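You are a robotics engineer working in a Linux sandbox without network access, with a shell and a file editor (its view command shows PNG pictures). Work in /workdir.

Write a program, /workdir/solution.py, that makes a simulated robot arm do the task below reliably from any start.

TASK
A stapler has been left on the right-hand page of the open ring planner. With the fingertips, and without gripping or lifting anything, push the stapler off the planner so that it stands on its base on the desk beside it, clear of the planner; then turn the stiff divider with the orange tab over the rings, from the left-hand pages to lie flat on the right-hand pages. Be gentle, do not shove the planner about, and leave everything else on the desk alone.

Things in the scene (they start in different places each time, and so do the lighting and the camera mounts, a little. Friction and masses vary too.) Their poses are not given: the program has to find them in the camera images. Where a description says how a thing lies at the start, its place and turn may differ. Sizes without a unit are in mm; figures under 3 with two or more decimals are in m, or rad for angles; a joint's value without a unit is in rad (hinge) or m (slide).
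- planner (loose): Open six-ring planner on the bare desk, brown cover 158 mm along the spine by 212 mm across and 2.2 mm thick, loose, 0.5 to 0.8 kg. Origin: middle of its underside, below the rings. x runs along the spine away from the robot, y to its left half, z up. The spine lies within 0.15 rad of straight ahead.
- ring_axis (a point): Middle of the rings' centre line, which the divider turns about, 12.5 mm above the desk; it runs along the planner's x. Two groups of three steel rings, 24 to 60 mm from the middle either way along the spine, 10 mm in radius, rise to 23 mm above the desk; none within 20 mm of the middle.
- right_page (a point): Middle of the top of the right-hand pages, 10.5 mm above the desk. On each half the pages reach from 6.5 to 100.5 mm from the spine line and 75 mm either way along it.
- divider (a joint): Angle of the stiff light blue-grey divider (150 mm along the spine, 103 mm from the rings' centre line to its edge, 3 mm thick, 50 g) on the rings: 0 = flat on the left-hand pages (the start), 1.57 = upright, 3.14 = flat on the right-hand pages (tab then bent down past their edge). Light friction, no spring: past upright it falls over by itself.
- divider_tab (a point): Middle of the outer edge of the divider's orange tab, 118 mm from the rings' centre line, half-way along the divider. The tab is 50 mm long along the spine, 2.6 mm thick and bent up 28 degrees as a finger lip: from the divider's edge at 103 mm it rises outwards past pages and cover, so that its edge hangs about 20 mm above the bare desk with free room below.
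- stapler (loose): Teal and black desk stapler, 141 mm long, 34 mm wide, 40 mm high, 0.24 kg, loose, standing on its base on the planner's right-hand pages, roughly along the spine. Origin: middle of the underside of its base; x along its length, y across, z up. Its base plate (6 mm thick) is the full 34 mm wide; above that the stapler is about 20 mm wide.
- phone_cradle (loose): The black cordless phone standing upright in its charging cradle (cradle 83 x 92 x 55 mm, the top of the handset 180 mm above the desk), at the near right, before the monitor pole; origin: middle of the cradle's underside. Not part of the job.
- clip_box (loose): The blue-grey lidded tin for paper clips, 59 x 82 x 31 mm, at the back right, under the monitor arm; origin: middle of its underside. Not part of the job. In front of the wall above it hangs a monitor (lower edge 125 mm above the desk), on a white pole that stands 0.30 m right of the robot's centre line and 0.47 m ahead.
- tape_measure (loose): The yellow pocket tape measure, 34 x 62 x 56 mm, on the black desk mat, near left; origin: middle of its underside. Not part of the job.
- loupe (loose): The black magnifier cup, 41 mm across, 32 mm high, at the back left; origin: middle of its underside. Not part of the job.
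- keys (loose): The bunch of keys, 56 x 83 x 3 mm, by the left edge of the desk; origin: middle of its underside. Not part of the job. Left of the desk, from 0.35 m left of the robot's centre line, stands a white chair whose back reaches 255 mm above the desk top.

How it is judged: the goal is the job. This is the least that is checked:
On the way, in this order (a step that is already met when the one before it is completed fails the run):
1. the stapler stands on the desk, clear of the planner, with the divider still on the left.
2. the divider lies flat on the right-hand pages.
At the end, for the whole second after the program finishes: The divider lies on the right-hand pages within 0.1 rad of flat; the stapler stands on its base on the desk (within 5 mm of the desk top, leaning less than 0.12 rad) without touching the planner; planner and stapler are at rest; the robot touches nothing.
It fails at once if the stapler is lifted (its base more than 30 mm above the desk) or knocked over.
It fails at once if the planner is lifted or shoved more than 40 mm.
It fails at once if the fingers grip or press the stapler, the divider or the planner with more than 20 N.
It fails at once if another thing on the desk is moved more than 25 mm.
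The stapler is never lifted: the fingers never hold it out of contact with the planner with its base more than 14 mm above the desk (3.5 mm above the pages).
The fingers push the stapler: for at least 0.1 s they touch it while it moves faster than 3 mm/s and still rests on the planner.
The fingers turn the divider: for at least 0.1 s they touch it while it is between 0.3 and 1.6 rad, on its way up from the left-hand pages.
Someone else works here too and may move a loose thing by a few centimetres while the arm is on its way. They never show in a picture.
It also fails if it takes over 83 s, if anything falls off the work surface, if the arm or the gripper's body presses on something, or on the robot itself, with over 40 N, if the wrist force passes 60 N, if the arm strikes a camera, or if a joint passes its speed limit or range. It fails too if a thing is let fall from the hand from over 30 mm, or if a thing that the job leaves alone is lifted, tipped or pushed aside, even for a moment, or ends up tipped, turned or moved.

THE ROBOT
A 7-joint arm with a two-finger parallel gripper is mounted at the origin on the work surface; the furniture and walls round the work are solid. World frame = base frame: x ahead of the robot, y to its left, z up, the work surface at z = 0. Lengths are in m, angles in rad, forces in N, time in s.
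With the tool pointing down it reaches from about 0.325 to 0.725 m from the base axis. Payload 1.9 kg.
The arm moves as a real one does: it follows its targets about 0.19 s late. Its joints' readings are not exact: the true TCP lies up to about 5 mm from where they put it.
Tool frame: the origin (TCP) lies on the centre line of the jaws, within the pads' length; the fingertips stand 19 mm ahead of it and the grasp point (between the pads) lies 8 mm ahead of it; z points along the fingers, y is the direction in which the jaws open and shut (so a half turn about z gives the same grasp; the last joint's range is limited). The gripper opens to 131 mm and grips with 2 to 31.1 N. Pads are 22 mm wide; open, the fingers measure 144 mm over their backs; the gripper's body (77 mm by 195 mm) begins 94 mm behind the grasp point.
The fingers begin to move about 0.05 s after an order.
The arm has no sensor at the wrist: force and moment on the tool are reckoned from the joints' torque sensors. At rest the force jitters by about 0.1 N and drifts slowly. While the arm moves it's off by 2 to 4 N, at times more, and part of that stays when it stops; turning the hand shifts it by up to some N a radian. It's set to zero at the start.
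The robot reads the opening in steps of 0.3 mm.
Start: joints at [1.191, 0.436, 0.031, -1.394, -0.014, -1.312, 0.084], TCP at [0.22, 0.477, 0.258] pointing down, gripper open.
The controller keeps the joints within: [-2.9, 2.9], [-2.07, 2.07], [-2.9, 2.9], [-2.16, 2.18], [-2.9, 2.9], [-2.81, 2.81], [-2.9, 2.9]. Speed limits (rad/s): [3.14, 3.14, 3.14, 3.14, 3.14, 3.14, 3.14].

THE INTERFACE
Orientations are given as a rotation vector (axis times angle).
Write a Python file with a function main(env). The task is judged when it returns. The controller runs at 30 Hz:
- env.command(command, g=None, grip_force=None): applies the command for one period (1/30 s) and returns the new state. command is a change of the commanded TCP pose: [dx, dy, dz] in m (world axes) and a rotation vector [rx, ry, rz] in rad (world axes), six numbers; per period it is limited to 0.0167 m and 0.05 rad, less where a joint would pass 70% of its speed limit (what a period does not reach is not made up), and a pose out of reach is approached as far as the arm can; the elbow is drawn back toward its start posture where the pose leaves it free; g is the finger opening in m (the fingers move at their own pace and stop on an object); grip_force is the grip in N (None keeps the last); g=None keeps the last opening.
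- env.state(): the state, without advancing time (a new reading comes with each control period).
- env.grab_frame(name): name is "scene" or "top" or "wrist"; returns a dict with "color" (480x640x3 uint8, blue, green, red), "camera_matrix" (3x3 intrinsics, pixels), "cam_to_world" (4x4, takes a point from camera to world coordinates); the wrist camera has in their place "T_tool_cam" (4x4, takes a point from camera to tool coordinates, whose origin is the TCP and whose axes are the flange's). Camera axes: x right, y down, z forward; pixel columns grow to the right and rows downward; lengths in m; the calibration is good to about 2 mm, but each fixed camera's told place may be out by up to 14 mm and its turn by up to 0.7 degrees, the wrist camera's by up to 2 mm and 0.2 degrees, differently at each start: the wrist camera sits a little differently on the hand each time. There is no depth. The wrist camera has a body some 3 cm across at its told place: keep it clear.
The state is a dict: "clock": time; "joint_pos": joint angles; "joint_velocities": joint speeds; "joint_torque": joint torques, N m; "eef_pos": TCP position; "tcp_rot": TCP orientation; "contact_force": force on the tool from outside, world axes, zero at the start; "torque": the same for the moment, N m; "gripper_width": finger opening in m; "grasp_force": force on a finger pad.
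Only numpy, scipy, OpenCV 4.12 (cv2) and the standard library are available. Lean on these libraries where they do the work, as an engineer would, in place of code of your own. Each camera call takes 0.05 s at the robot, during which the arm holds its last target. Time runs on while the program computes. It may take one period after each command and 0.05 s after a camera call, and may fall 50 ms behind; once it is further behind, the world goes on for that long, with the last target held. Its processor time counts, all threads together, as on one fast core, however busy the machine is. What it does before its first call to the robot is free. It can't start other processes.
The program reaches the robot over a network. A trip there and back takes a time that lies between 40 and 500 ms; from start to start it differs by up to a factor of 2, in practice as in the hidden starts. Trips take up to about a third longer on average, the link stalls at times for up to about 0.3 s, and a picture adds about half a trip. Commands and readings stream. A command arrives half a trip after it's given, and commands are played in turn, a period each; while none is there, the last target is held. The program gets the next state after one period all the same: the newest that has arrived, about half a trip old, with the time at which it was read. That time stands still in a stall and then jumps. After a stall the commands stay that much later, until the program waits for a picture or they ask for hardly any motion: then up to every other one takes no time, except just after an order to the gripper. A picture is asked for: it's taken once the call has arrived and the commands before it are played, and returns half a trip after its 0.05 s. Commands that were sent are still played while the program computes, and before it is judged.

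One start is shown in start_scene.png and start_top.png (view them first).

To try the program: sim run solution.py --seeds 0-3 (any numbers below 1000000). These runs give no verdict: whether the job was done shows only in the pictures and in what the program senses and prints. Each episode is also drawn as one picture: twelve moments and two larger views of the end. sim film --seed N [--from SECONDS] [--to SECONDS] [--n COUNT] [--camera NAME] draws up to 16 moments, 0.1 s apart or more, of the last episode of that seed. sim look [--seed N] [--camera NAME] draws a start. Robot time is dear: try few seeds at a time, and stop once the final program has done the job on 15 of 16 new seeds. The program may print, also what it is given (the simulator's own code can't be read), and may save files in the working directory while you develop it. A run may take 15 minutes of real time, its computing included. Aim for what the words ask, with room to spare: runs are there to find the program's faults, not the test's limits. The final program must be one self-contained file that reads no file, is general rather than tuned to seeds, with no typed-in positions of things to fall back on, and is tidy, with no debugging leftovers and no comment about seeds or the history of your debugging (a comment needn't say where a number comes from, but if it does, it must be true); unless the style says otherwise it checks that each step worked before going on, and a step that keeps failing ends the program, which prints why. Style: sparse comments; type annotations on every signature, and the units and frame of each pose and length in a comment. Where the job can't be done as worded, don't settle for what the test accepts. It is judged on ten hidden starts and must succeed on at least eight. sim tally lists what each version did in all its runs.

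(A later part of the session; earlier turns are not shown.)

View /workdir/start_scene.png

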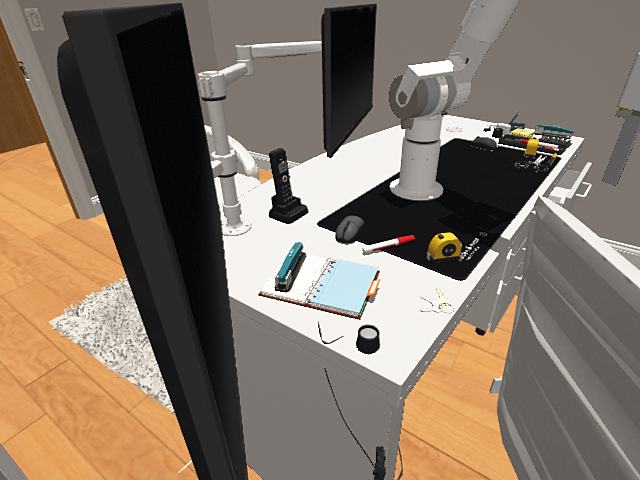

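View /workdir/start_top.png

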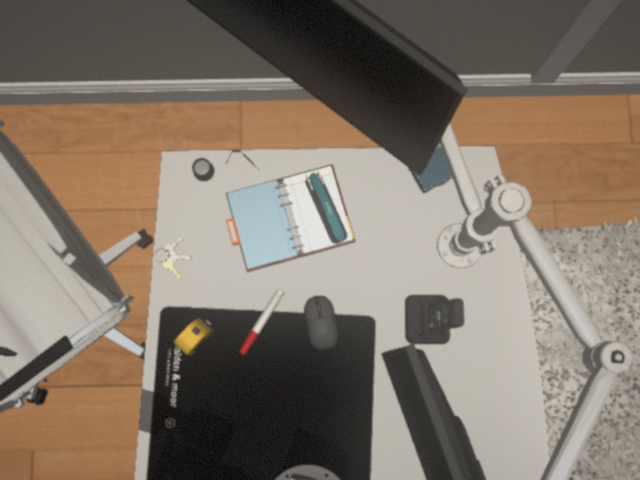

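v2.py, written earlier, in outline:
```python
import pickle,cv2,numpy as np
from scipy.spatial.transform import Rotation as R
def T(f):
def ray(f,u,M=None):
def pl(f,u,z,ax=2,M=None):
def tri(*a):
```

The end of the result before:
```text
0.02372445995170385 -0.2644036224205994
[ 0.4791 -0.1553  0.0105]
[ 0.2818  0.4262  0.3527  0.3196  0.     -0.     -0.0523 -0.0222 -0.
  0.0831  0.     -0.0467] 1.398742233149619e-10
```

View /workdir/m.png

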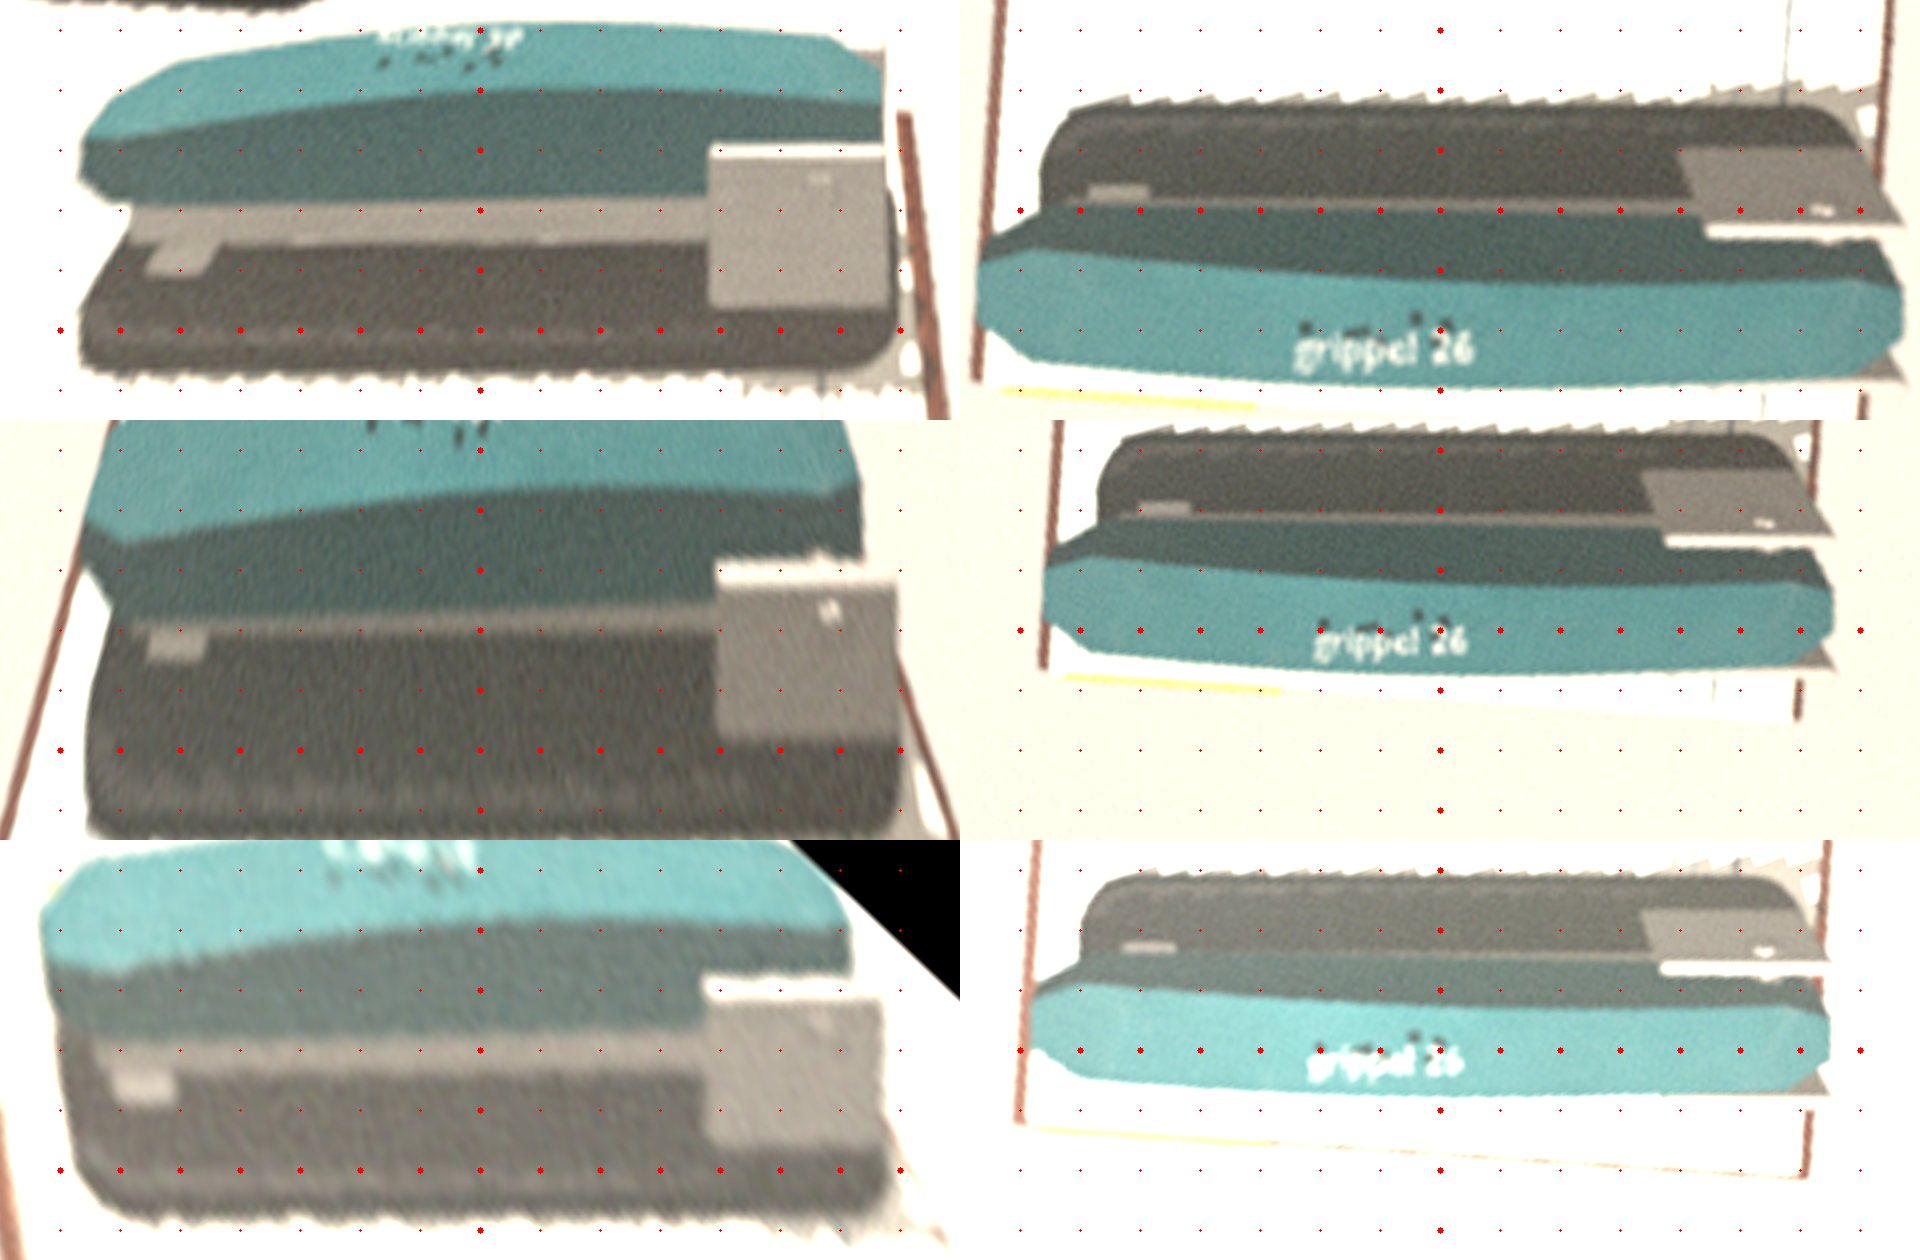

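```bash
cd /workdir; mkdir -p W; for s in $(seq 0 29) 64 70 71 79 90 54; do f=$(sim look --seed $s --camera wrist | cut -d' ' -f2); cp $f W/$s.png; done; python3 -c "
import cv2,numpy as np
S=list(range(30))+[64,70,71,79,90,54]
im=[cv2.imread(f'W/{i}.png')[250:420,110:600] for i in S]
for k,i in zip(S,im): cv2.putText(i,str(k),(5,20),0,.7,(0,0,255),2)
cv2.imwrite('m.png',np.vstack([np.hstack(im[i:i+4]) for i in range(0,36,4)]))"
```

View /workdir/m.png

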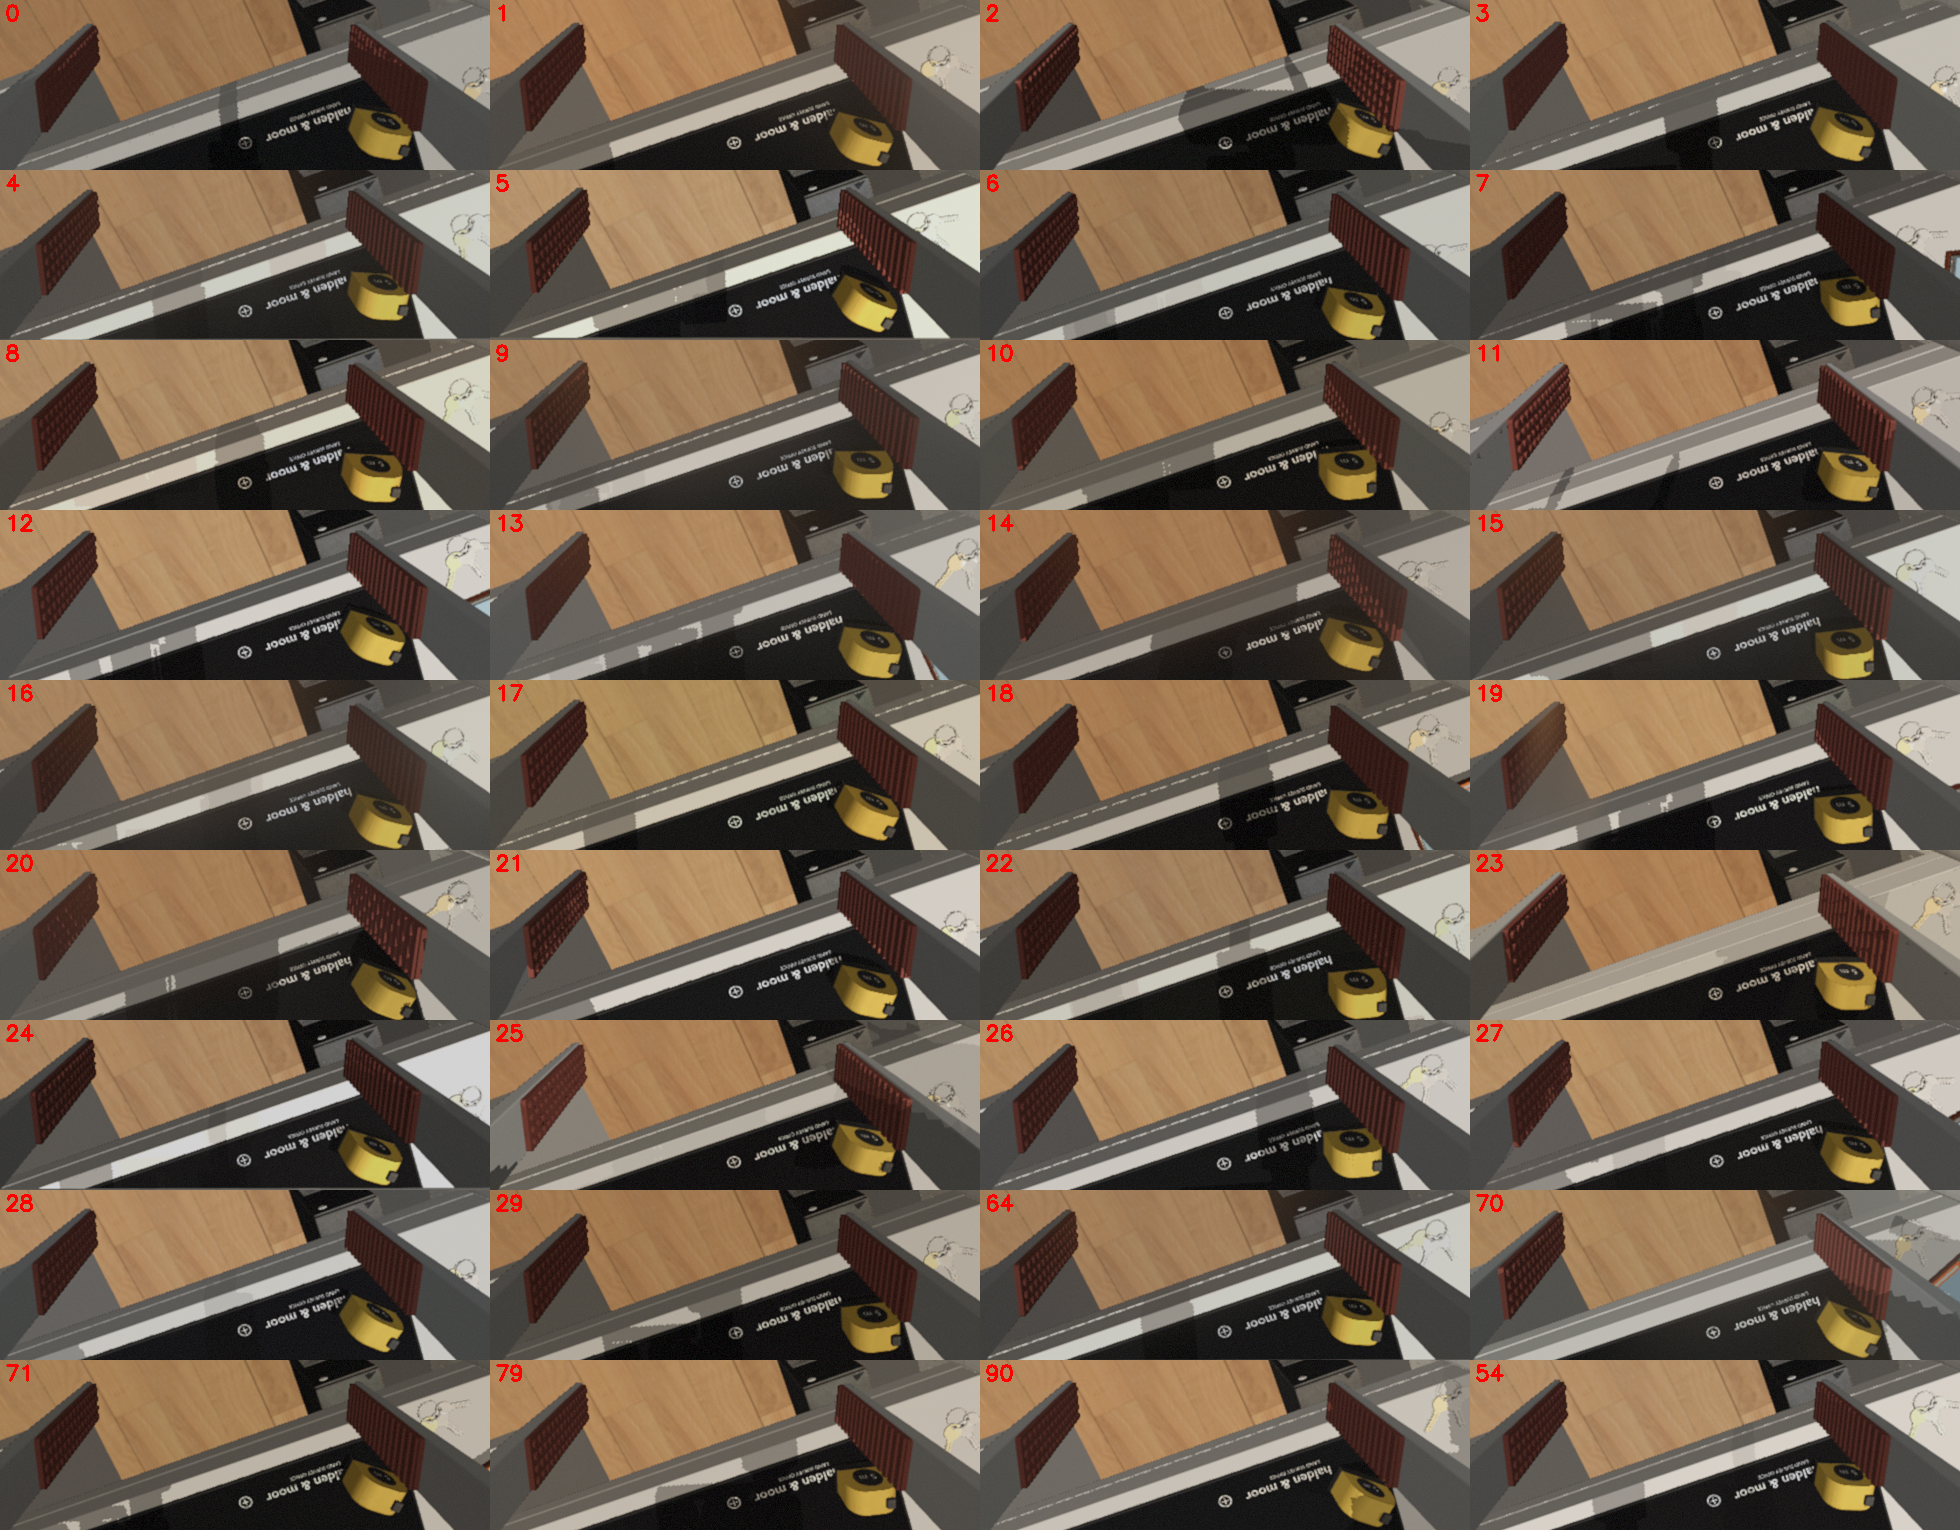

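```bash
cd /workdir; cat > part1.py <<'E'
"""Push the stapler off the ring planner, then turn the divider over the rings.

Lengths are in m, angles in rad, forces in N. "World" is the base frame as the arm's readings
give it; "planner", "stapler" and "tool" are the frames of the task description.
"""
from itertools import product
from typing import Any, Callable, NamedTuple, Sequence

import cv2
import numpy as np
from scipy.ndimage import map_coordinates
from scipy.optimize import least_squares
from scipy.spatial.transform import Rotation

Array = np.ndarray
cv2.setNumThreads(1)


class StepFailed(Exception):
    pass


class Pose(NamedTuple):
    pos: Array  # m, in the parent frame
    rot: Rotation

    def apply(self, points: Array | Sequence[float]) -> Array:
        return self.rot.apply(points) + self.pos

    def to_local(self, points: Array) -> Array:
        return self.rot.inv().apply(points - self.pos)

    @property
    def yaw(self) -> float:
        return float(self.rot.as_euler("ZYX")[0])


def make_pose(x: float, y: float, z: float, yaw: float = 0.0, roll: float = 0.0) -> Pose:
    """x, y, z in m and yaw, roll in rad, in the parent frame."""
    return Pose(np.array([x, y, z]), Rotation.from_euler("ZX", [yaw, roll]))


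def grid(*axes: Sequence[float]) -> Array:
    return np.array(list(product(*axes)), float)


def both_sides(points: Sequence[Sequence[float]]) -> Array:
    """Points (m, any frame) and their mirror images in the frame's xz plane."""
    return np.vstack([points, np.multiply(points, [1, -1, 1])])


# Planner frame, m.
AXIS_Z = 0.0125
PAGE_Z, PAGE_EDGE = 0.0105, 0.1005
COVER_HALF = (0.079, 0.106)
DIVIDER = grid((-0.075, 0.075), (0.007, 0.103), (0.011, 0.014))
TAB = np.array([(x, y, z + dz) for x in (-0.025, 0.025) for dz in (-0.0013, 0.0013)
                for y, z in ((0.103, 0.0125), (0.118, 0.0205))])
TAB_EDGE_Y, TAB_EDGE_UNDERSIDE_Z = 0.118, 0.019

# Stapler frame, m.
STAPLER_ARM = both_sides([
    (-0.068, 0.003, 0.022), (-0.061, 0.0085, 0.022), (0.060, 0.0085, 0.023), (0.066, 0.004, 0.023),
    (-0.068, 0.003, 0.031), (-0.061, 0.0085, 0.033), (-0.030, 0.0085, 0.038), (0.0, 0.0085, 0.040),
    (0.030, 0.0085, 0.0403), (0.060, 0.0085, 0.0385), (0.066, 0.004, 0.037)])
STAPLER_BASE = both_sides([(s * x, y, z) for s in (-1, 1) for z in (0.0, 0.005)
                           for x, y in ((0.069, 0.008), (0.066, 0.0145), (0.060, 0.017))])

# Tool frame, m: the pad on the +y side with the jaws shut.
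PAD = grid((-0.0095, 0.0095), (0.0, 0.003), (-0.047, 0.016))


class View:
    """A wrist picture as shadow-proof colour maps, with the camera's pose (m, world)."""

    def __init__(self, color: Array, intrinsics: Array, camera: Pose) -> None:
        self.intrinsics, self.camera = intrinsics, camera
        b, g, r = cv2.split(cv2.GaussianBlur(color.astype(np.float32), (0, 0), 0.8))
        total = b + g + r + 40.0
        blue, green = (b - r) / total, (2 * g - b - r) / total
        self.maps = {"blue": blue, "orange": -blue, "green": green, "red": -green,
                     "dark": -0.15 * np.log(total), "light": total - 40.0}

    def project(self, points: Array) -> Array:
        """Pixels of points (m, world)."""
        rays = self.camera.to_local(points) @ self.intrinsics.T
        return rays[:, :2] / np.maximum(rays[:, 2:], 1e-3)

    def sample(self, name: str, pixels: Array) -> Array:
        """The map's values, NaN outside the picture or on the gripper's body."""
        return map_coordinates(self.maps[name][:BODY_ROW], [pixels[..., 1], pixels[..., 0]],
                               order=1, cval=np.nan)

    def plan_view(self, name: str, z: float) -> Array:
        """The map laid on the desk grid at height z (m, world)."""
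        points = np.column_stack([DESK_CELLS.reshape(-1, 2), np.full(DESK_CELLS.size // 2, z)])
        return self.sample(name, self.project(points)).reshape(DESK_CELLS.shape[:2])


BODY_ROW = 392  # the gripper fills the wrist picture below this row
CELL = 0.002  # m
DESK_ORIGIN = np.array([0.28, -0.36])  # m, world
DESK_CELLS = DESK_ORIGIN + CELL * np.moveaxis(np.indices((230, 340)), 0, -1)

Part = tuple[Array, str]  # corners of a convex part (m, its object's frame), the map it shows in


def outline_samples(view: View, corners: Array, pose: Pose) -> tuple[Array, Array]:
    """Points (m, object frame) along a convex part's silhouette, and outward pixel normals."""
    pixels = view.project(pose.apply(corners))
    hull = cv2.convexHull(pixels.astype(np.float32), returnPoints=False).ravel()
    points, normals = [np.empty((0, 3))], [np.empty((0, 2))]
    for a, b in zip(hull, np.roll(hull, -1)):
        side = pixels[b] - pixels[a]
        length = np.linalg.norm(side)
        count = min(int(length / 4), 80)
        if count:
            share = (np.arange(count)[:, None] + 0.5) / count
            points.append(corners[a] + share * (corners[b] - corners[a]))
            normals.append(np.tile([side[1] / length, -side[0] / length], (count, 1)))
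    return np.vstack(points), np.vstack(normals)


def fit_outline(view: View, parts: Sequence[Part], pose_of: Callable[..., Pose],
                guess: Sequence[float]) -> tuple[Array, float]:
    """Fit pose_of's parameters to the parts' edges; also the share of the edges that agree."""
    params = np.array(guess, float)
    for reach in (12, 6, 4, 3):  # pixels
        offsets = np.arange(-reach, reach + 0.1, 0.5)
        pose, found, visible = pose_of(*params), [], 0
        for corners, name in parts:
            points, normals = outline_samples(view, corners, pose)
            pixels = view.project(pose.apply(points))
            line = pixels[:, None] + offsets[:, None] * normals[:, None]
            drop = view.sample(name, line - normals[:, None]) - view.sample(name, line + normals[:, None])
            seen = np.isfinite(drop).all(axis=1)
            visible += seen.sum()
            drop = np.nan_to_num(drop)
            keep = seen & (drop.max(axis=1) > 0.02)
            peak = np.maximum(drop - 0.6 * drop.max(axis=1, keepdims=True), 0.0)
            peak *= np.abs(offsets - offsets[drop.argmax(axis=1), None]) <= 2
            shift = peak[keep] @ offsets / peak[keep].sum(axis=1)
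            found.append((points[keep], normals[keep], pixels[keep] + shift[:, None] * normals[keep]))
        points, normals, edges = map(np.vstack, zip(*found))
        if len(points) < 20:
            return params, 0.0

        def misfit(p: Array) -> Array:
            return np.sum((view.project(pose_of(*p).apply(points)) - edges) * normals, axis=1)

        result = least_squares(misfit, params, loss="cauchy", f_scale=reach / 5, x_scale="jac",
                               max_nfev=12)
        params = result.x
    return params, float(np.sum(np.abs(result.fun) < 1.2) / visible)


def search(view: View, parts: Sequence[Part], z: float) -> tuple[float, float, float]:
    """Best x, y (m, world) and yaw (rad) of an object whose parts show at height z (m, world)."""
    half = int(max(np.linalg.norm(c[:, :2], axis=1).max() for c, _ in parts) / CELL) + 6
    images = []
    for _, name in parts:
        image = view.plan_view(name, z)
        image = np.clip(np.nan_to_num(image - np.nanmedian(image)), -0.1, 0.15).astype(np.float32)
        images.append(cv2.copyMakeBorder(image, *[half] * 4, cv2.BORDER_CONSTANT))
    best = (-np.inf, 0.0, 0.0, 0.0)
    for yaw in np.arange(-1.0, 1.01, 0.06):
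        score = 0.0
        for (corners, _), image in zip(parts, images):
            cells = make_pose(0, 0, 0, yaw).apply(corners)[:, 1::-1] / CELL + half
            inside = np.zeros((2 * half + 1,) * 2, np.float32)
            cv2.fillConvexPoly(inside, cv2.convexHull(np.round(cells).astype(np.int32)), 1.0)
            rim = cv2.dilate(inside, np.ones((9, 9))) - inside
            template = inside / inside.sum() - rim / rim.sum()
            score = score + cv2.matchTemplate(image, template, cv2.TM_CCORR)
        _, top, _, (col, row) = cv2.minMaxLoc(score)
        best = max(best, (top, *DESK_CELLS[row, col], yaw))
    return best[1:]


def find_planner(view: View, desk_z: float, turned: bool = False) -> Pose | None:
    """The planner's pose (m, world) from its divider, lying on the left or, if turned, the right."""
    parts = [(DIVIDER, "blue"), (TAB, "orange")]
    if turned:
        parts = [(c * [1, -1, -1] + [0, 0, 2 * AXIS_Z], name) for c, name in parts]
    x, y, yaw = search(view, parts, desk_z + AXIS_Z)
    params, agreement = fit_outline(view, parts, make_pose, (x, y, desk_z, yaw))
    DBG('planner', view, parts, make_pose(*params), params, agreement)
    return make_pose(*params) if agreement > 0.5 and abs(params[2] - desk_z) < 0.01 else None


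def find_stapler(view: View, desk_z: float) -> Pose | None:
    """The stapler's pose (m, world), with its height and its roll."""
    z = desk_z + PAGE_Z / 2
    x, y, yaw = search(view, [(STAPLER_ARM, "green")], z + 0.034)
    parts = [(STAPLER_ARM, "green"), (np.vstack([STAPLER_ARM, STAPLER_BASE]), "dark")]
    params, _ = fit_outline(view, parts[:1], make_pose, (x, y, z, yaw))
    params, agreement = fit_outline(view, parts, make_pose, (*params, 0.0))
    DBG('stapler', view, parts, make_pose(*params), params, agreement)
    return make_pose(*params) if agreement > 0.5 else None


def mount_error(frame: dict[str, Any], opening: float) -> Array:
    """How far (m, tool frame) the wrist camera sits from its told place, seen from the open pads."""
    mount = frame["T_tool_cam"]
    view = View(frame["color"], frame["camera_matrix"],
                Pose(mount[:3, 3], Rotation.from_matrix(mount[:3, :3])))
    pad = PAD + [0, opening / 2, 0]
    parts = [(pad, "red"), (pad * [1, -1, 1], "red")]
    shift, agreement = fit_outline(view, parts, make_pose, (0.0, 0.0, 0.0))
    DBG('pads', view, parts, make_pose(*shift), shift, agreement)
    if agreement < 0.4 or np.abs(shift).max() > 0.004:
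        return np.zeros(3)
    return -shift
E
cat > dbg.py <<'E'
import cv2,numpy as np
SHOTS=[]
def DBG(name,view,parts,pose,params,ag):
    print('  ',name,np.round(params,4),round(ag,2))
    im=cv2.resize(view.color,None,fx=2,fy=2,interpolation=cv2.INTER_CUBIC)
    for c,_ in parts:
        p=((view.project(pose.apply(c))+.5)*2-.5).astype(np.float32)
        cv2.polylines(im,[(cv2.convexHull(p)*16).astype(np.int32)],True,(0,255,0),1,cv2.LINE_AA,4)
    SHOTS.append(im)
def hook(m):
    m.DBG=DBG; o=m.View.__init__
    def init(s,c,*a): o(s,c,*a); s.color=c
    m.View.__init__=init
E
cat > t1.py <<'E'
import part1 as m,dbg,time,glob
from v2 import *
dbg.hook(m)
E=[]
for s in list(range(30))+[64,70,71,79,90,54]:
    E.append(m.mount_error(dict(w[0],color=cv2.imread(f'W/{s}.png')),0.1311))
print(np.mean(E,0),np.std(E,0))
e=m.mount_error(w[0],.1311)
pads=dbg.SHOTS[-1][500:800,200:1200]
dbg.SHOTS.clear()
for f in w[1:]:
    M=T(f);v=m.View(f['color'],f['camera_matrix'],m.Pose(M[:3,3]+R.from_rotvec(f['s']['tcp_rot']).apply(e),R.from_matrix(M[:3,:3])))
    t=time.time();m.find_planner(v,0);t1=time.time();m.find_stapler(v,0);print(t1-t,time.time()-t1)
S=dbg.SHOTS
cv2.imwrite('m.png',np.vstack([np.hstack([S[2][0:650,400:1200],S[7][100:750,400:1200]]),np.hstack([S[10][150:800,300:1100],S[11][150:800,300:1100]]),cv2.resize(pads,(1600,480))]))
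E
python3 t1.py
```

View /workdir/m.png

```text
   pads [-0.0004 -0.0006  0.0026] 0.78
   pads [-0.     -0.0025  0.0027] 0.79
   pads [-0.0006 -0.0012  0.0025] 0.73
   pads [ 0.0008 -0.0011  0.0022] 0.74
   pads [ 0.0013 -0.0012  0.0044] 0.79
   pads [ 0.0021 -0.0009  0.0032] 0.7
   pads [ 0.0006 -0.0006  0.0014] 0.77
   pads [ 0.0007 -0.0017  0.0026] 0.77
   pads [ 0.0002 -0.002   0.0022] 0.71
   pads [ 0.0008 -0.0004  0.0023] 0.74
   pads [-0.0004 -0.0025  0.0041] 0.77
   pads [-0.0007 -0.0006  0.0035] 0.73
   pads [ 0.0013 -0.0014  0.0016] 0.74
   pads [ 0.0007 -0.0003  0.002 ] 0.77
   pads [-0.0001 -0.0008  0.0026] 0.78
   pads [ 0.0011 -0.0031  0.0015] 0.74
   pads [-0.0003 -0.0017  0.0017] 0.78
   pads [ 0.0018 -0.0017  0.0012] 0.69
   pads [-0.0005 -0.001   0.0015] 0.76
   pads [ 0.0003 -0.0026  0.0024] 0.67
   pads [ 0.0008 -0.0012  0.002 ] 0.81
   pads [ 0.0014 -0.0012  0.0022] 0.73
   pads [ 0.0001 -0.0009  0.0036] 0.71
   pads [ 0.0003 -0.0013  0.0007] 0.72
   pads [ 0.0024 -0.0027  0.0035] 0.76
   pads [-0.0001 -0.0024  0.0029] 0.83
   pads [-0.0009 -0.0019  0.002 ] 0.69
   pads [ 0.0009 -0.      0.0036] 0.73
   pads [ 0.0017 -0.0021  0.0037] 0.73
   pads [-0.0003 -0.001   0.0021] 0.76
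   pads [ 0.0011 -0.0019  0.0041] 0.79
   pads [ 0.0006 -0.0033  0.0015] 0.74
   pads [ 0.0001 -0.0013  0.003 ] 0.73
   pads [-0.0007 -0.0018  0.0034] 0.73
   pads [ 0.0005 -0.0011  0.0038] 0.74
   pads [ 0.0008 -0.0023  0.0042] 0.73
[-0.0004  0.0013 -0.0022] [0.0008 0.0009 0.0011]
   pads [-0.     -0.0008  0.0026] 0.76
   planner [ 0.4975 -0.0956  0.0014 -0.3494] 0.82
   stapler [ 0.4405 -0.4824 -0.3452 -0.3638 -0.2437] 0.91
0.0841817855834961 0.07482552528381348
   planner [ 0.4985 -0.0957  0.0018 -0.345 ] 0.97
   stapler [ 0.4917 -0.2253 -0.1056 -0.2706 -0.2111] 0.65
0.08144903182983398 0.07844996452331543
   planner [ 0.4985 -0.0956  0.0016 -0.3448] 0.96
   stapler [ 0.4714 -0.1569  0.0079 -0.2814 -0.035 ] 0.69
0.08216714859008789 0.08351993560791016
   planner [ 0.499  -0.0947  0.0005 -0.3436] 0.72
   stapler [ 0.4778 -0.1602  0.0079 -0.2762 -0.0964] 0.8
0.08316540718078613 0.07709169387817383
   planner [ 0.4985 -0.0953  0.0017 -0.3458] 0.98
   stapler [-0.0069 -0.1823 -0.2161 -0.1839  0.    ] 0.0
0.08137154579162598 0.054888248443603516
   planner [ 0.659  -0.0817  0.0193  1.256 ] 0.18
   stapler [ 0.4778 -0.1544  0.0133 -0.2784 -0.076 ] 0.85
0.08668303489685059 0.07776093482971191
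```

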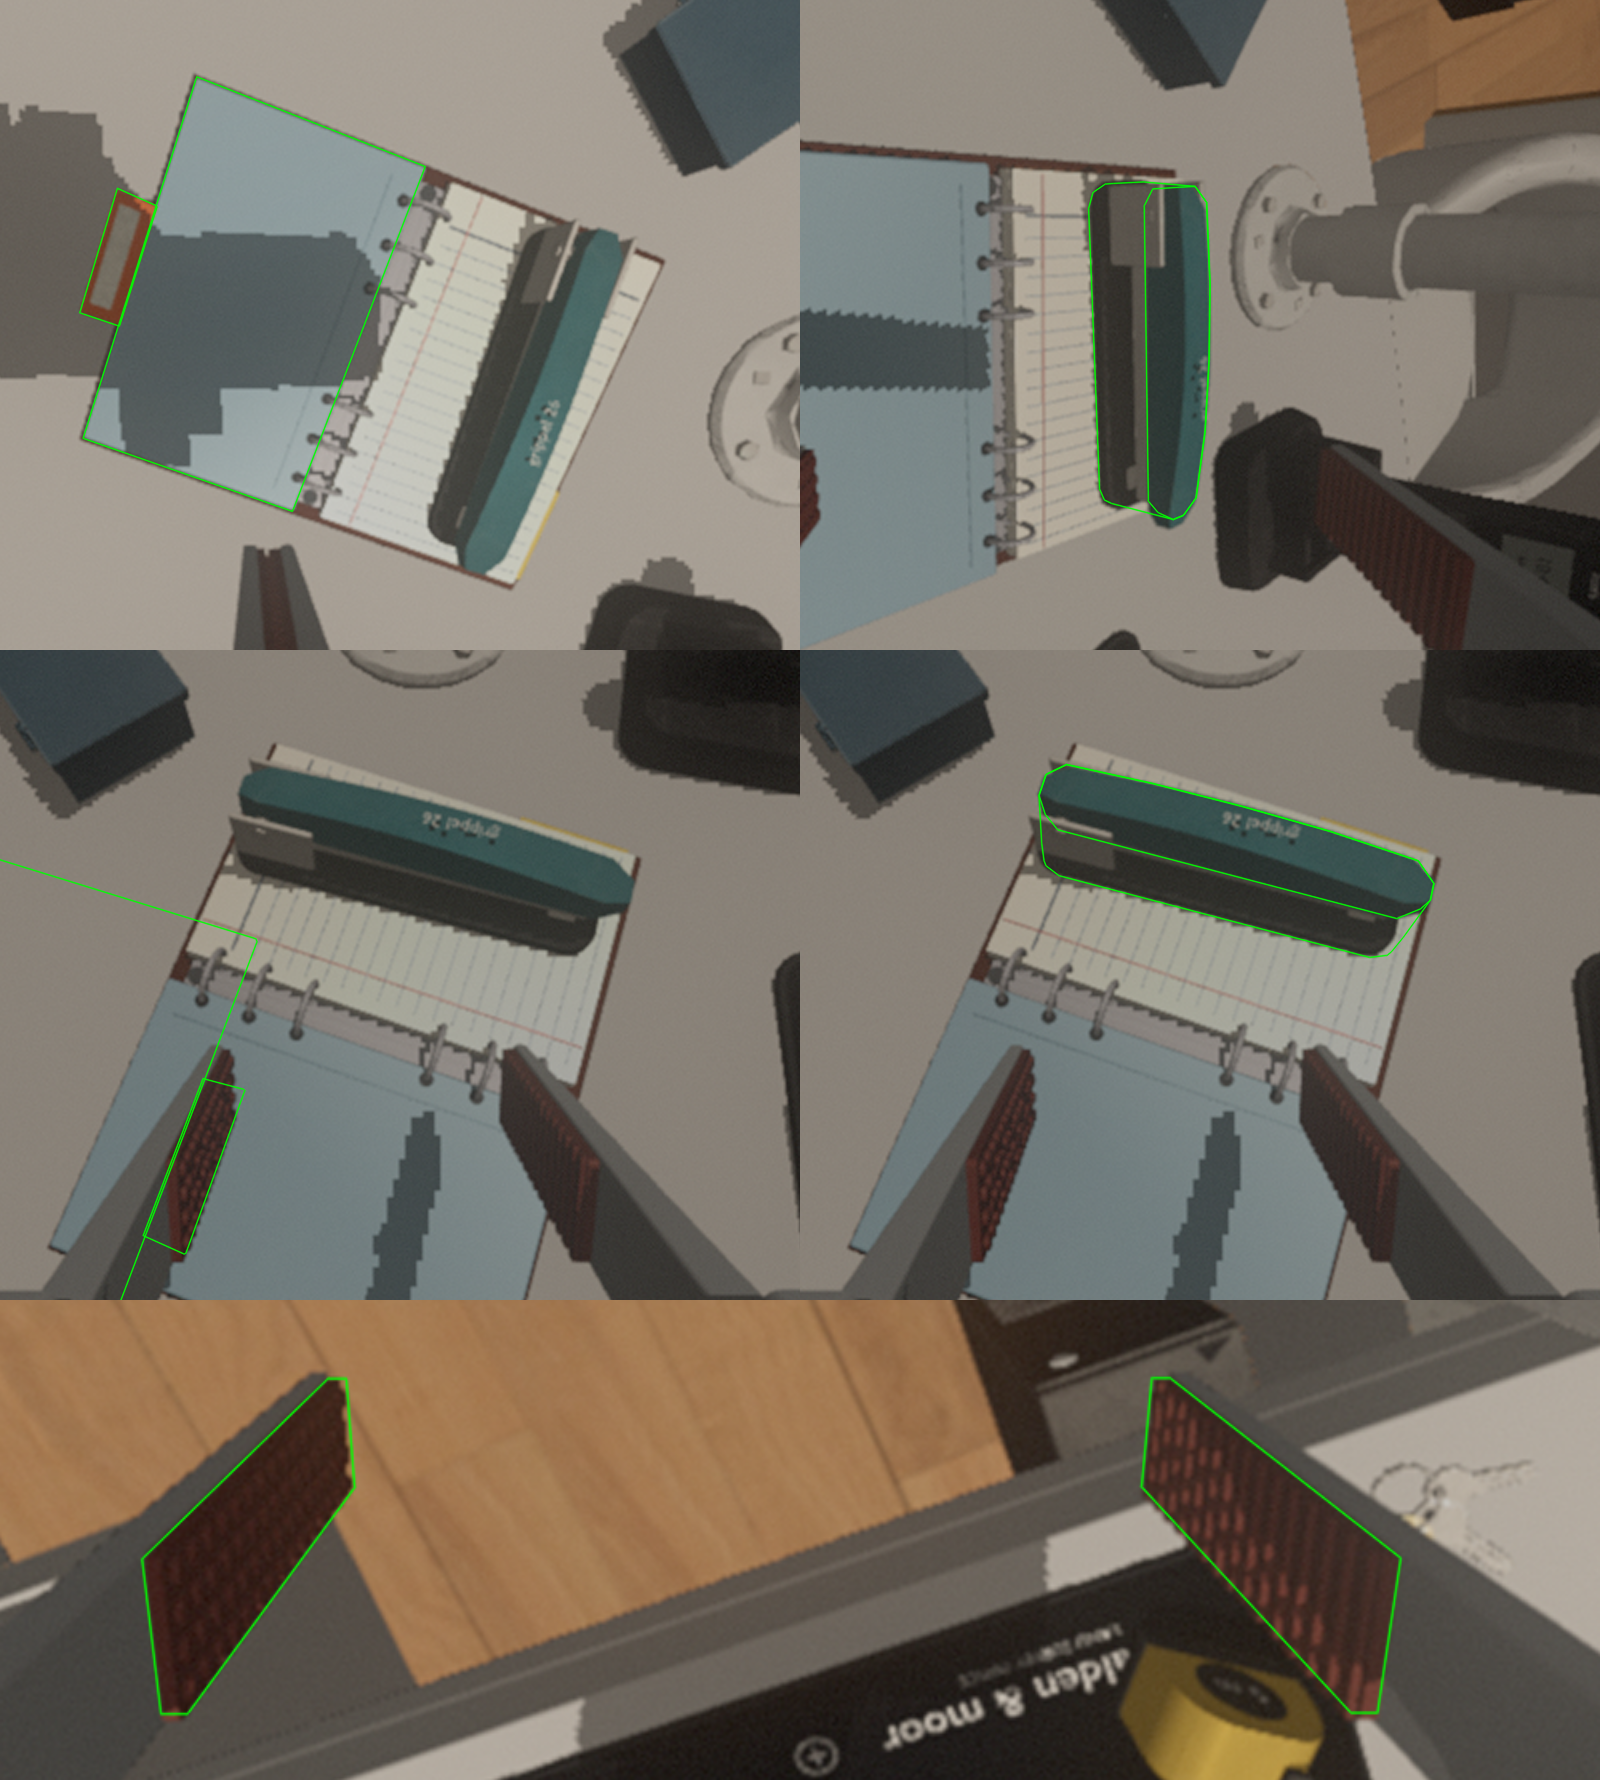

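```bash
cd /workdir; python3 - <<'E'
s=open('part1.py').read()
s=s.replace('''# Tool frame, m: the pad on the +y side with the jaws shut.
PAD = grid((-0.0095, 0.0095), (0.0, 0.003), (-0.047, 0.016))
''','''# Tool frame, m: the pad and the finger on the +y side with the jaws shut.
PAD = grid((-0.0095, 0.0095), (0.0, 0.003), (-0.0444, 0.0186))
FINGER = np.vstack([grid((-0.0115, 0.0115), (-0.001, 0.008), (0.021,)),
                    grid((-0.014, 0.014), (-0.001, 0.019), (-0.085,))])
''')
s=s.replace('''    def sample(self''','''    def hide(self, corners: Array) -> None:
        """Blank out what a convex body (corners in m, world) covers."""
        hull = cv2.convexHull(np.round(self.project(corners)).astype(np.int32))
        for image in self.maps.values():
            cv2.fillConvexPoly(image, hull, np.nan)

    def sample(self''')
a=s.index('def find_stapler');b=s.index('def mount_error')
s=s[:a]+'''def find_stapler(view: View, floor_z: float) -> Pose | None:
    """The pose (m, world) of the stapler, upright or leaning, on a surface at height floor_z."""
    def pose_of(x: float, y: float, yaw: float, roll: float = 0.0) -> Pose:
        return make_pose(x, y, floor_z + 0.017 * max(np.sin(roll), 0.0), yaw, roll)

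    parts = [(STAPLER_ARM, "green"), (np.vstack([STAPLER_ARM, STAPLER_BASE]), "dark")]
    params, _ = fit_outline(view, parts[:1], pose_of, search(view, parts[:1], floor_z + 0.034))
    params, agreement = fit_outline(view, parts, pose_of, (*params, 0.0))
    DBG('stapler', view, parts, pose_of(*params), params, agreement)
    return pose_of(*params) if agreement > 0.5 else None


'''+s[b:]
open('part1.py','w').write(s)
s=open('t1.py').read()
s=s.replace("E.append(m.mount_error(dict(w[0],color=cv2.imread(f'W/{s}.png')),0.1311))","pass").replace("print(np.mean(E,0),np.std(E,0))","")
s=s.replace("    t=time.time();m.find_planner(v,0);t1=time.time();m.find_stapler(v,0);","""    tool=m.Pose(f['s']['eef_pos'],R.from_rotvec(f['s']['tcp_rot']))
    for sg in (1,-1): v.hide(tool.apply((m.FINGER+[0,f['s']['gripper_width']/2,0])*[1,sg,1]))
    t=time.time();m.find_planner(v,0);t1=time.time();m.find_stapler(v,0.0095);""").replace("S[2][0:650","S[3][0:650")
s+="\ncv2.imwrite('m2.png',np.nan_to_num(v.maps['light']/2,nan=255))"
open('t1.py','w').write(s)
E
python3 t1.py
```

View /workdir/m.png

View /workdir/m2.png

```text
   pads [-0.     -0.0008 -0.    ] 0.76
   planner [ 0.4975 -0.0956 -0.0012 -0.3494] 0.82
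   stapler [ 0.4795 -0.1586 -0.2742 -0.1159] 0.85
0.07841324806213379 0.0702524185180664
   planner [ 0.4986 -0.0957 -0.0008 -0.345 ] 0.97
   stapler [ 0.4784 -0.157  -0.2764 -0.0503] 0.76
0.07694482803344727 0.06966710090637207
   planner [ 0.4985 -0.0956 -0.001  -0.3448] 0.96
   stapler [ 0.4783 -0.1573 -0.2751 -0.0607] 0.84
0.08014583587646484 0.06879639625549316
   planner [ 0.4984 -0.0963 -0.0015 -0.3433] 0.78
   stapler [ 0.4785 -0.1596 -0.2769 -0.1678] 0.74
0.08020544052124023 0.07078218460083008
   planner [ 0.4984 -0.0954 -0.0009 -0.3459] 0.98
   stapler [ 0.4769 -0.156  -0.2833 -0.045 ] 0.77
0.07734322547912598 0.06971549987792969
   planner [ 0.5705 -0.3055  0.0019 -0.9549] 0.33
   stapler [ 0.4779 -0.1564 -0.2769 -0.0656] 0.83
0.08006715774536133 0.06992435455322266
[ WARN:0@1.228] global loadsave.cpp:1063 imwrite_ Unsupported depth image for selected encoder is fallbacked to CV_8U.
```

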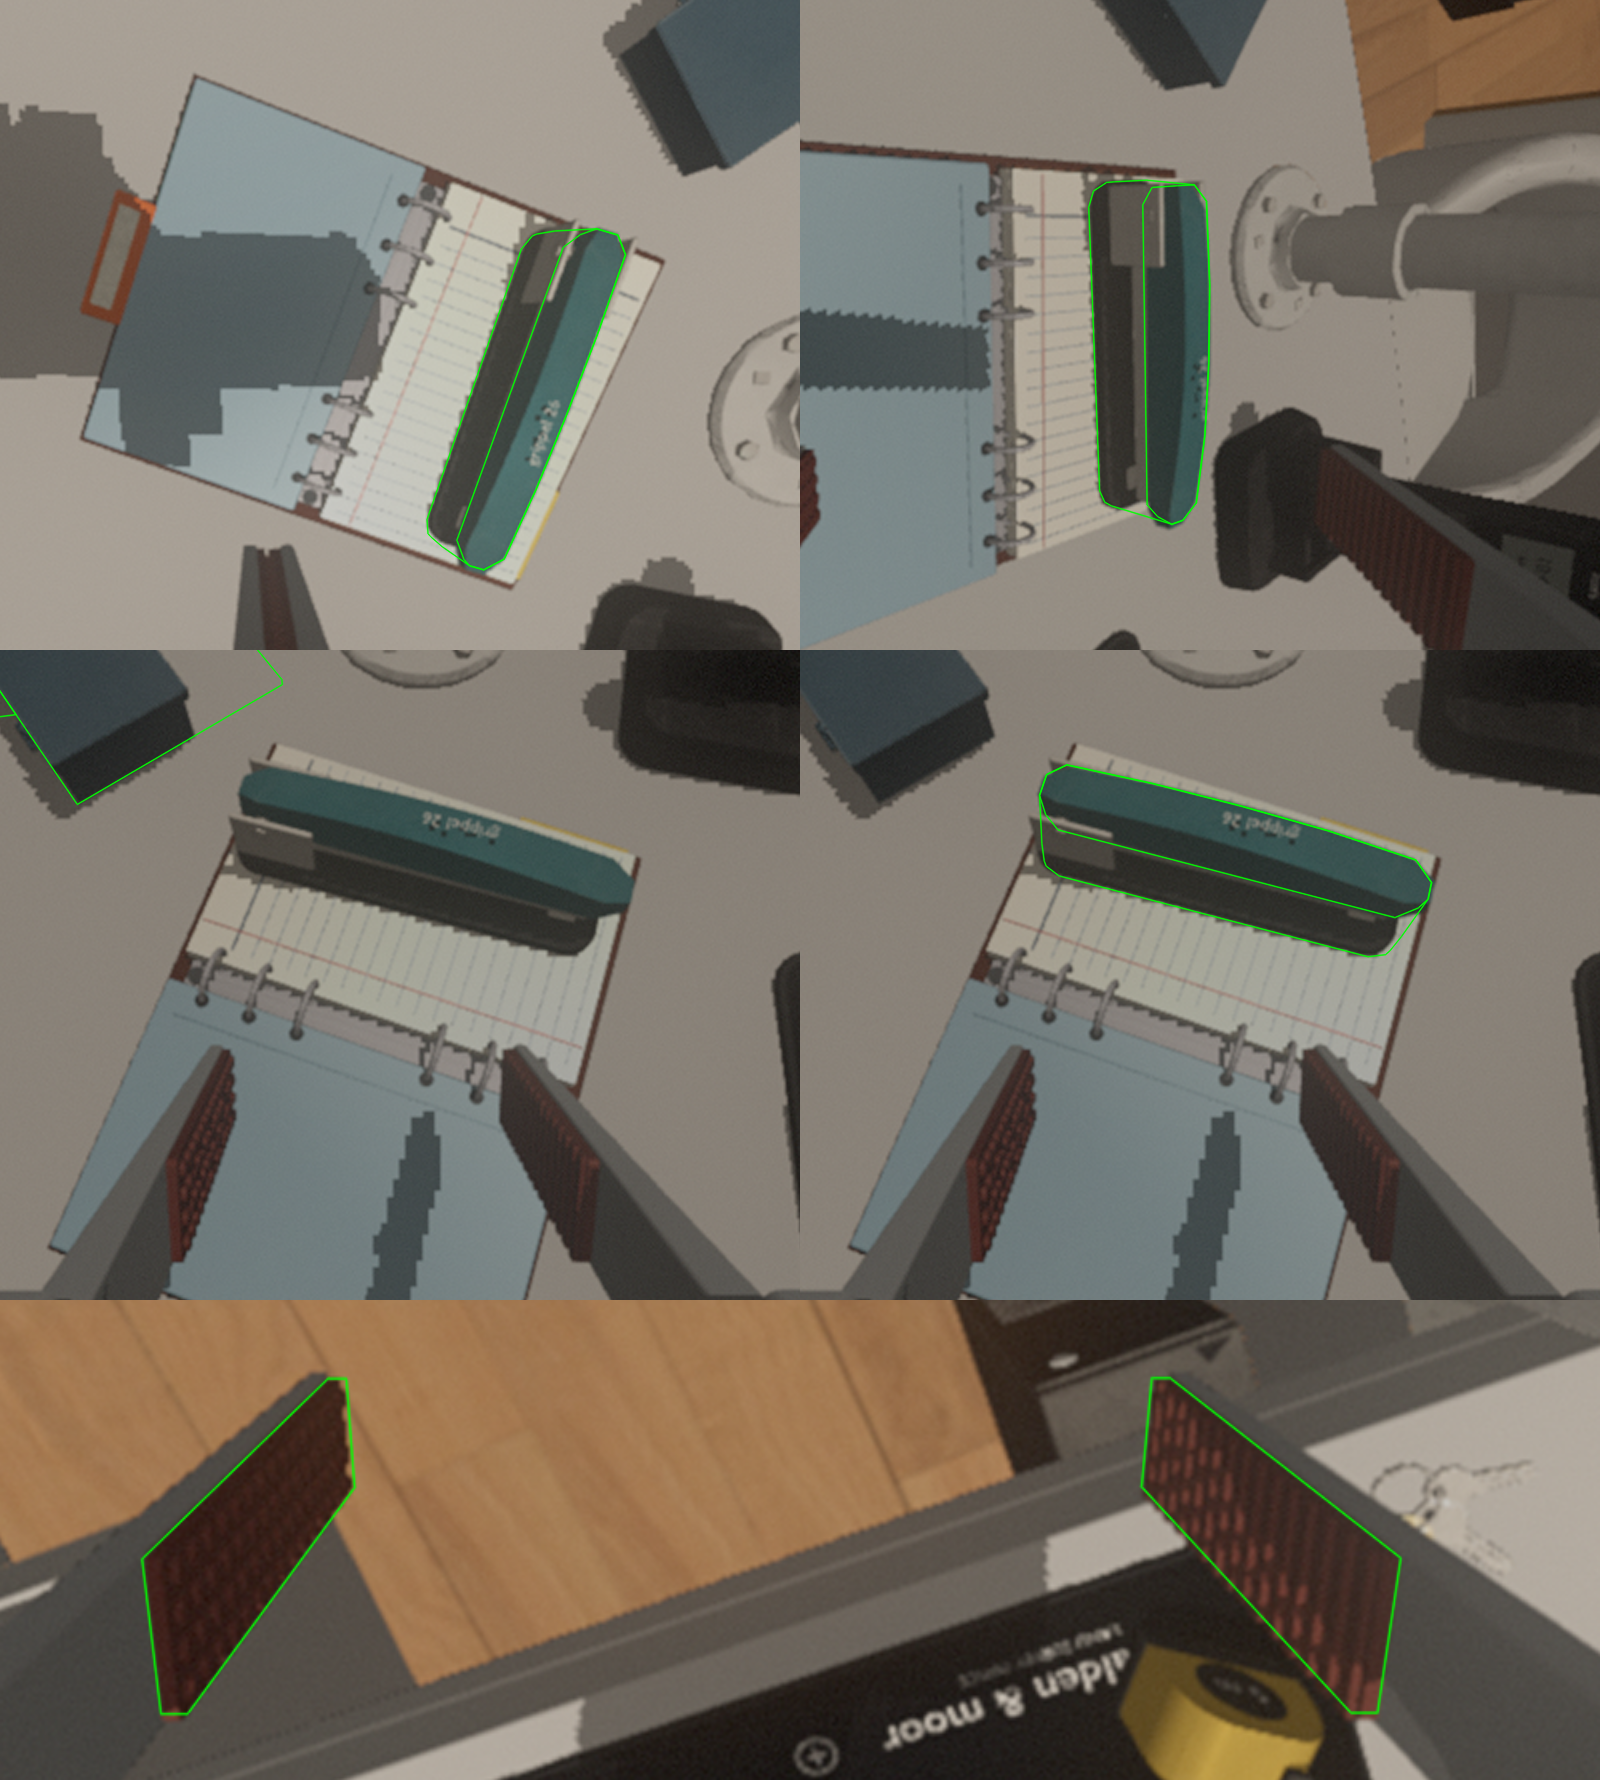

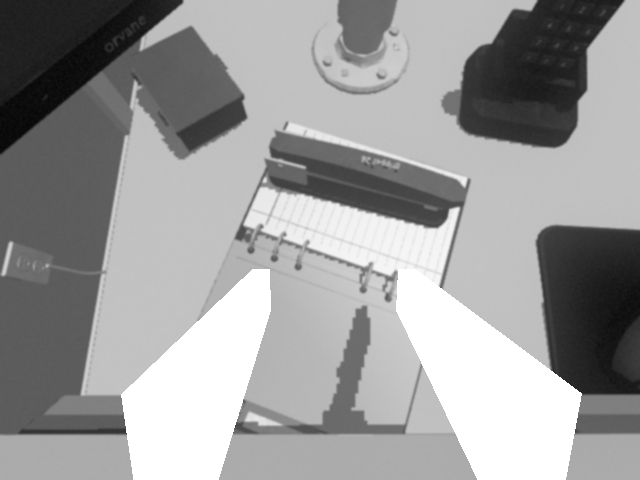

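```bash
cd /workdir; cat > kin.py <<'E'
import numpy as np,pickle,itertools
from scipy.spatial.transform import Rotation as R
np.set_printoptions(precision=2,suppress=True,linewidth=200)
fr,log=pickle.load(open('d/p1.pkl','rb'))
def fk(q,sg):
    r0=R.from_euler('Z',q[0]);r15=R.from_euler('ZYZ',q[:3]);r2=r15*R.from_euler('Y',-q[3]);r3=r2*R.from_euler('Z',q[4])
    r=r3*R.from_euler('YZ',[sg[0]*q[5],sg[1]*q[6]+sg[2]])
    return np.array([0,0,.2818])+r15.apply([0,-.0523,.4262])+r2.apply([0,-.0222,.3527])+r0.apply([0,.0831,0])+r3.apply([0,-.0467,0])+r.apply([0,0,.3196]),r
l=log[500]
sg=min(itertools.product([1,-1],[1,-1],[0,np.pi,np.pi/2,-np.pi/2]),key=lambda s:(fk(l['joint_pos'],s)[1]*R.from_rotvec(l['tcp_rot']).inv()).magnitude())
q0=np.array([1.191,0.436,0.031,-1.394,-0.014,-1.312,0.084])
def ik(p,r,q):
    q=q.copy()
    for i in range(60):
        P,Rr=fk(q,sg);e=np.r_[p-P,(r*Rr.inv()).as_rotvec()];e*=min(1,.2/max(np.linalg.norm(e),1e-9))
        J=np.array([np.r_[fk(q+d,sg)[0]-P,(fk(q+d,sg)[1]*Rr.inv()).as_rotvec()]/1e-5 for d in np.eye(7)*1e-5]).T
        Ji=np.linalg.pinv(J);q+=Ji@e+.2*(np.eye(7)-Ji@J)@(q0-q)
    return q
if __name__=='__main__':
  l=log[-1];print(sg,l['joint_pos'],ik(l['eef_pos'],R.from_rotvec(l['tcp_rot']),log[300]['joint_pos']))
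  for x,y in ((.45,-.12),(.56,-.12),(.46,.06),(.56,.06)):
    for ps in (-1.1,-.8,-.4,0,.5,.9):
        print(x,y,ps,ik(np.array([x,y,.035]),R.from_euler('ZXZ',[ps,-.6,-np.pi/2])*R.from_euler('x',np.pi),l['joint_pos']))
E
python3 kin.py
```

```text
(-1, 1, 3.141592653589793) [ 0.5   0.79 -0.37 -1.67 -0.32 -0.86  2.02] [ 0.74  1.07 -0.87 -1.53  0.3  -0.87  1.54]
0.45 -0.12 -1.1 [ 0.32  1.25 -0.74 -1.19  0.36 -1.4   2.34]
0.45 -0.12 -0.8 [ 0.45  1.24 -0.8  -1.31  0.34 -1.23  2.12]
0.45 -0.12 -0.4 [ 0.62  1.23 -0.88 -1.51  0.37 -0.96  1.79]
0.45 -0.12 0 [ 0.75  1.22 -0.94 -1.72  0.47 -0.64  1.4 ]
0.45 -0.12 0.5 [ 0.76  1.06 -0.84 -1.98  0.64 -0.19  0.76]
0.45 -0.12 0.9 [ 0.48  0.77 -0.5  -2.2   0.49  0.21  0.35]
0.56 -0.12 -1.1 [ 0.12  1.33 -0.46 -0.69  0.13 -1.68  2.54]
0.56 -0.12 -0.8 [ 0.25  1.3  -0.58 -0.87  0.13 -1.48  2.28]
0.56 -0.12 -0.4 [ 0.43  1.26 -0.72 -1.13  0.16 -1.16  1.94]
0.56 -0.12 0 [ 0.58  1.24 -0.83 -1.38  0.26 -0.81  1.56]
0.56 -0.12 0.5 [ 0.65  1.15 -0.84 -1.66  0.46 -0.37  0.93]
0.56 -0.12 0.9 [ 0.47  0.92 -0.59 -1.87  0.47 -0.03  0.39]
0.46 0.06 -1.1 [ 0.55  1.23 -0.65 -1.08  0.41 -1.55  2.64]
0.46 0.06 -0.8 [ 0.67  1.23 -0.7  -1.17  0.35 -1.44  2.43]
0.46 0.06 -0.4 [ 0.84  1.22 -0.78 -1.33  0.31 -1.22  2.13]
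0.46 0.06 0 [ 1.01  1.22 -0.87 -1.53  0.34 -0.94  1.8 ]
0.46 0.06 0.5 [ 1.17  1.2  -0.93 -1.79  0.49 -0.54  1.29]
0.46 0.06 0.9 [ 1.15  1.05 -0.83 -1.99  0.64 -0.18  0.76]
0.56 0.06 -1.1 [ 0.33  1.34 -0.35 -0.61  0.17 -1.8   2.8 ]
0.56 0.06 -0.8 [ 0.45  1.31 -0.46 -0.74  0.14 -1.66  2.55]
0.56 0.06 -0.4 [ 0.62  1.27 -0.61 -0.97  0.13 -1.39  2.21]
0.56 0.06 0 [ 0.8   1.24 -0.74 -1.22  0.17 -1.07  1.88]
0.56 0.06 0.5 [ 0.96  1.22 -0.86 -1.52  0.33 -0.63  1.36]
0.56 0.06 0.9 [ 0.96  1.11 -0.81 -1.73  0.49 -0.29  0.82]
```

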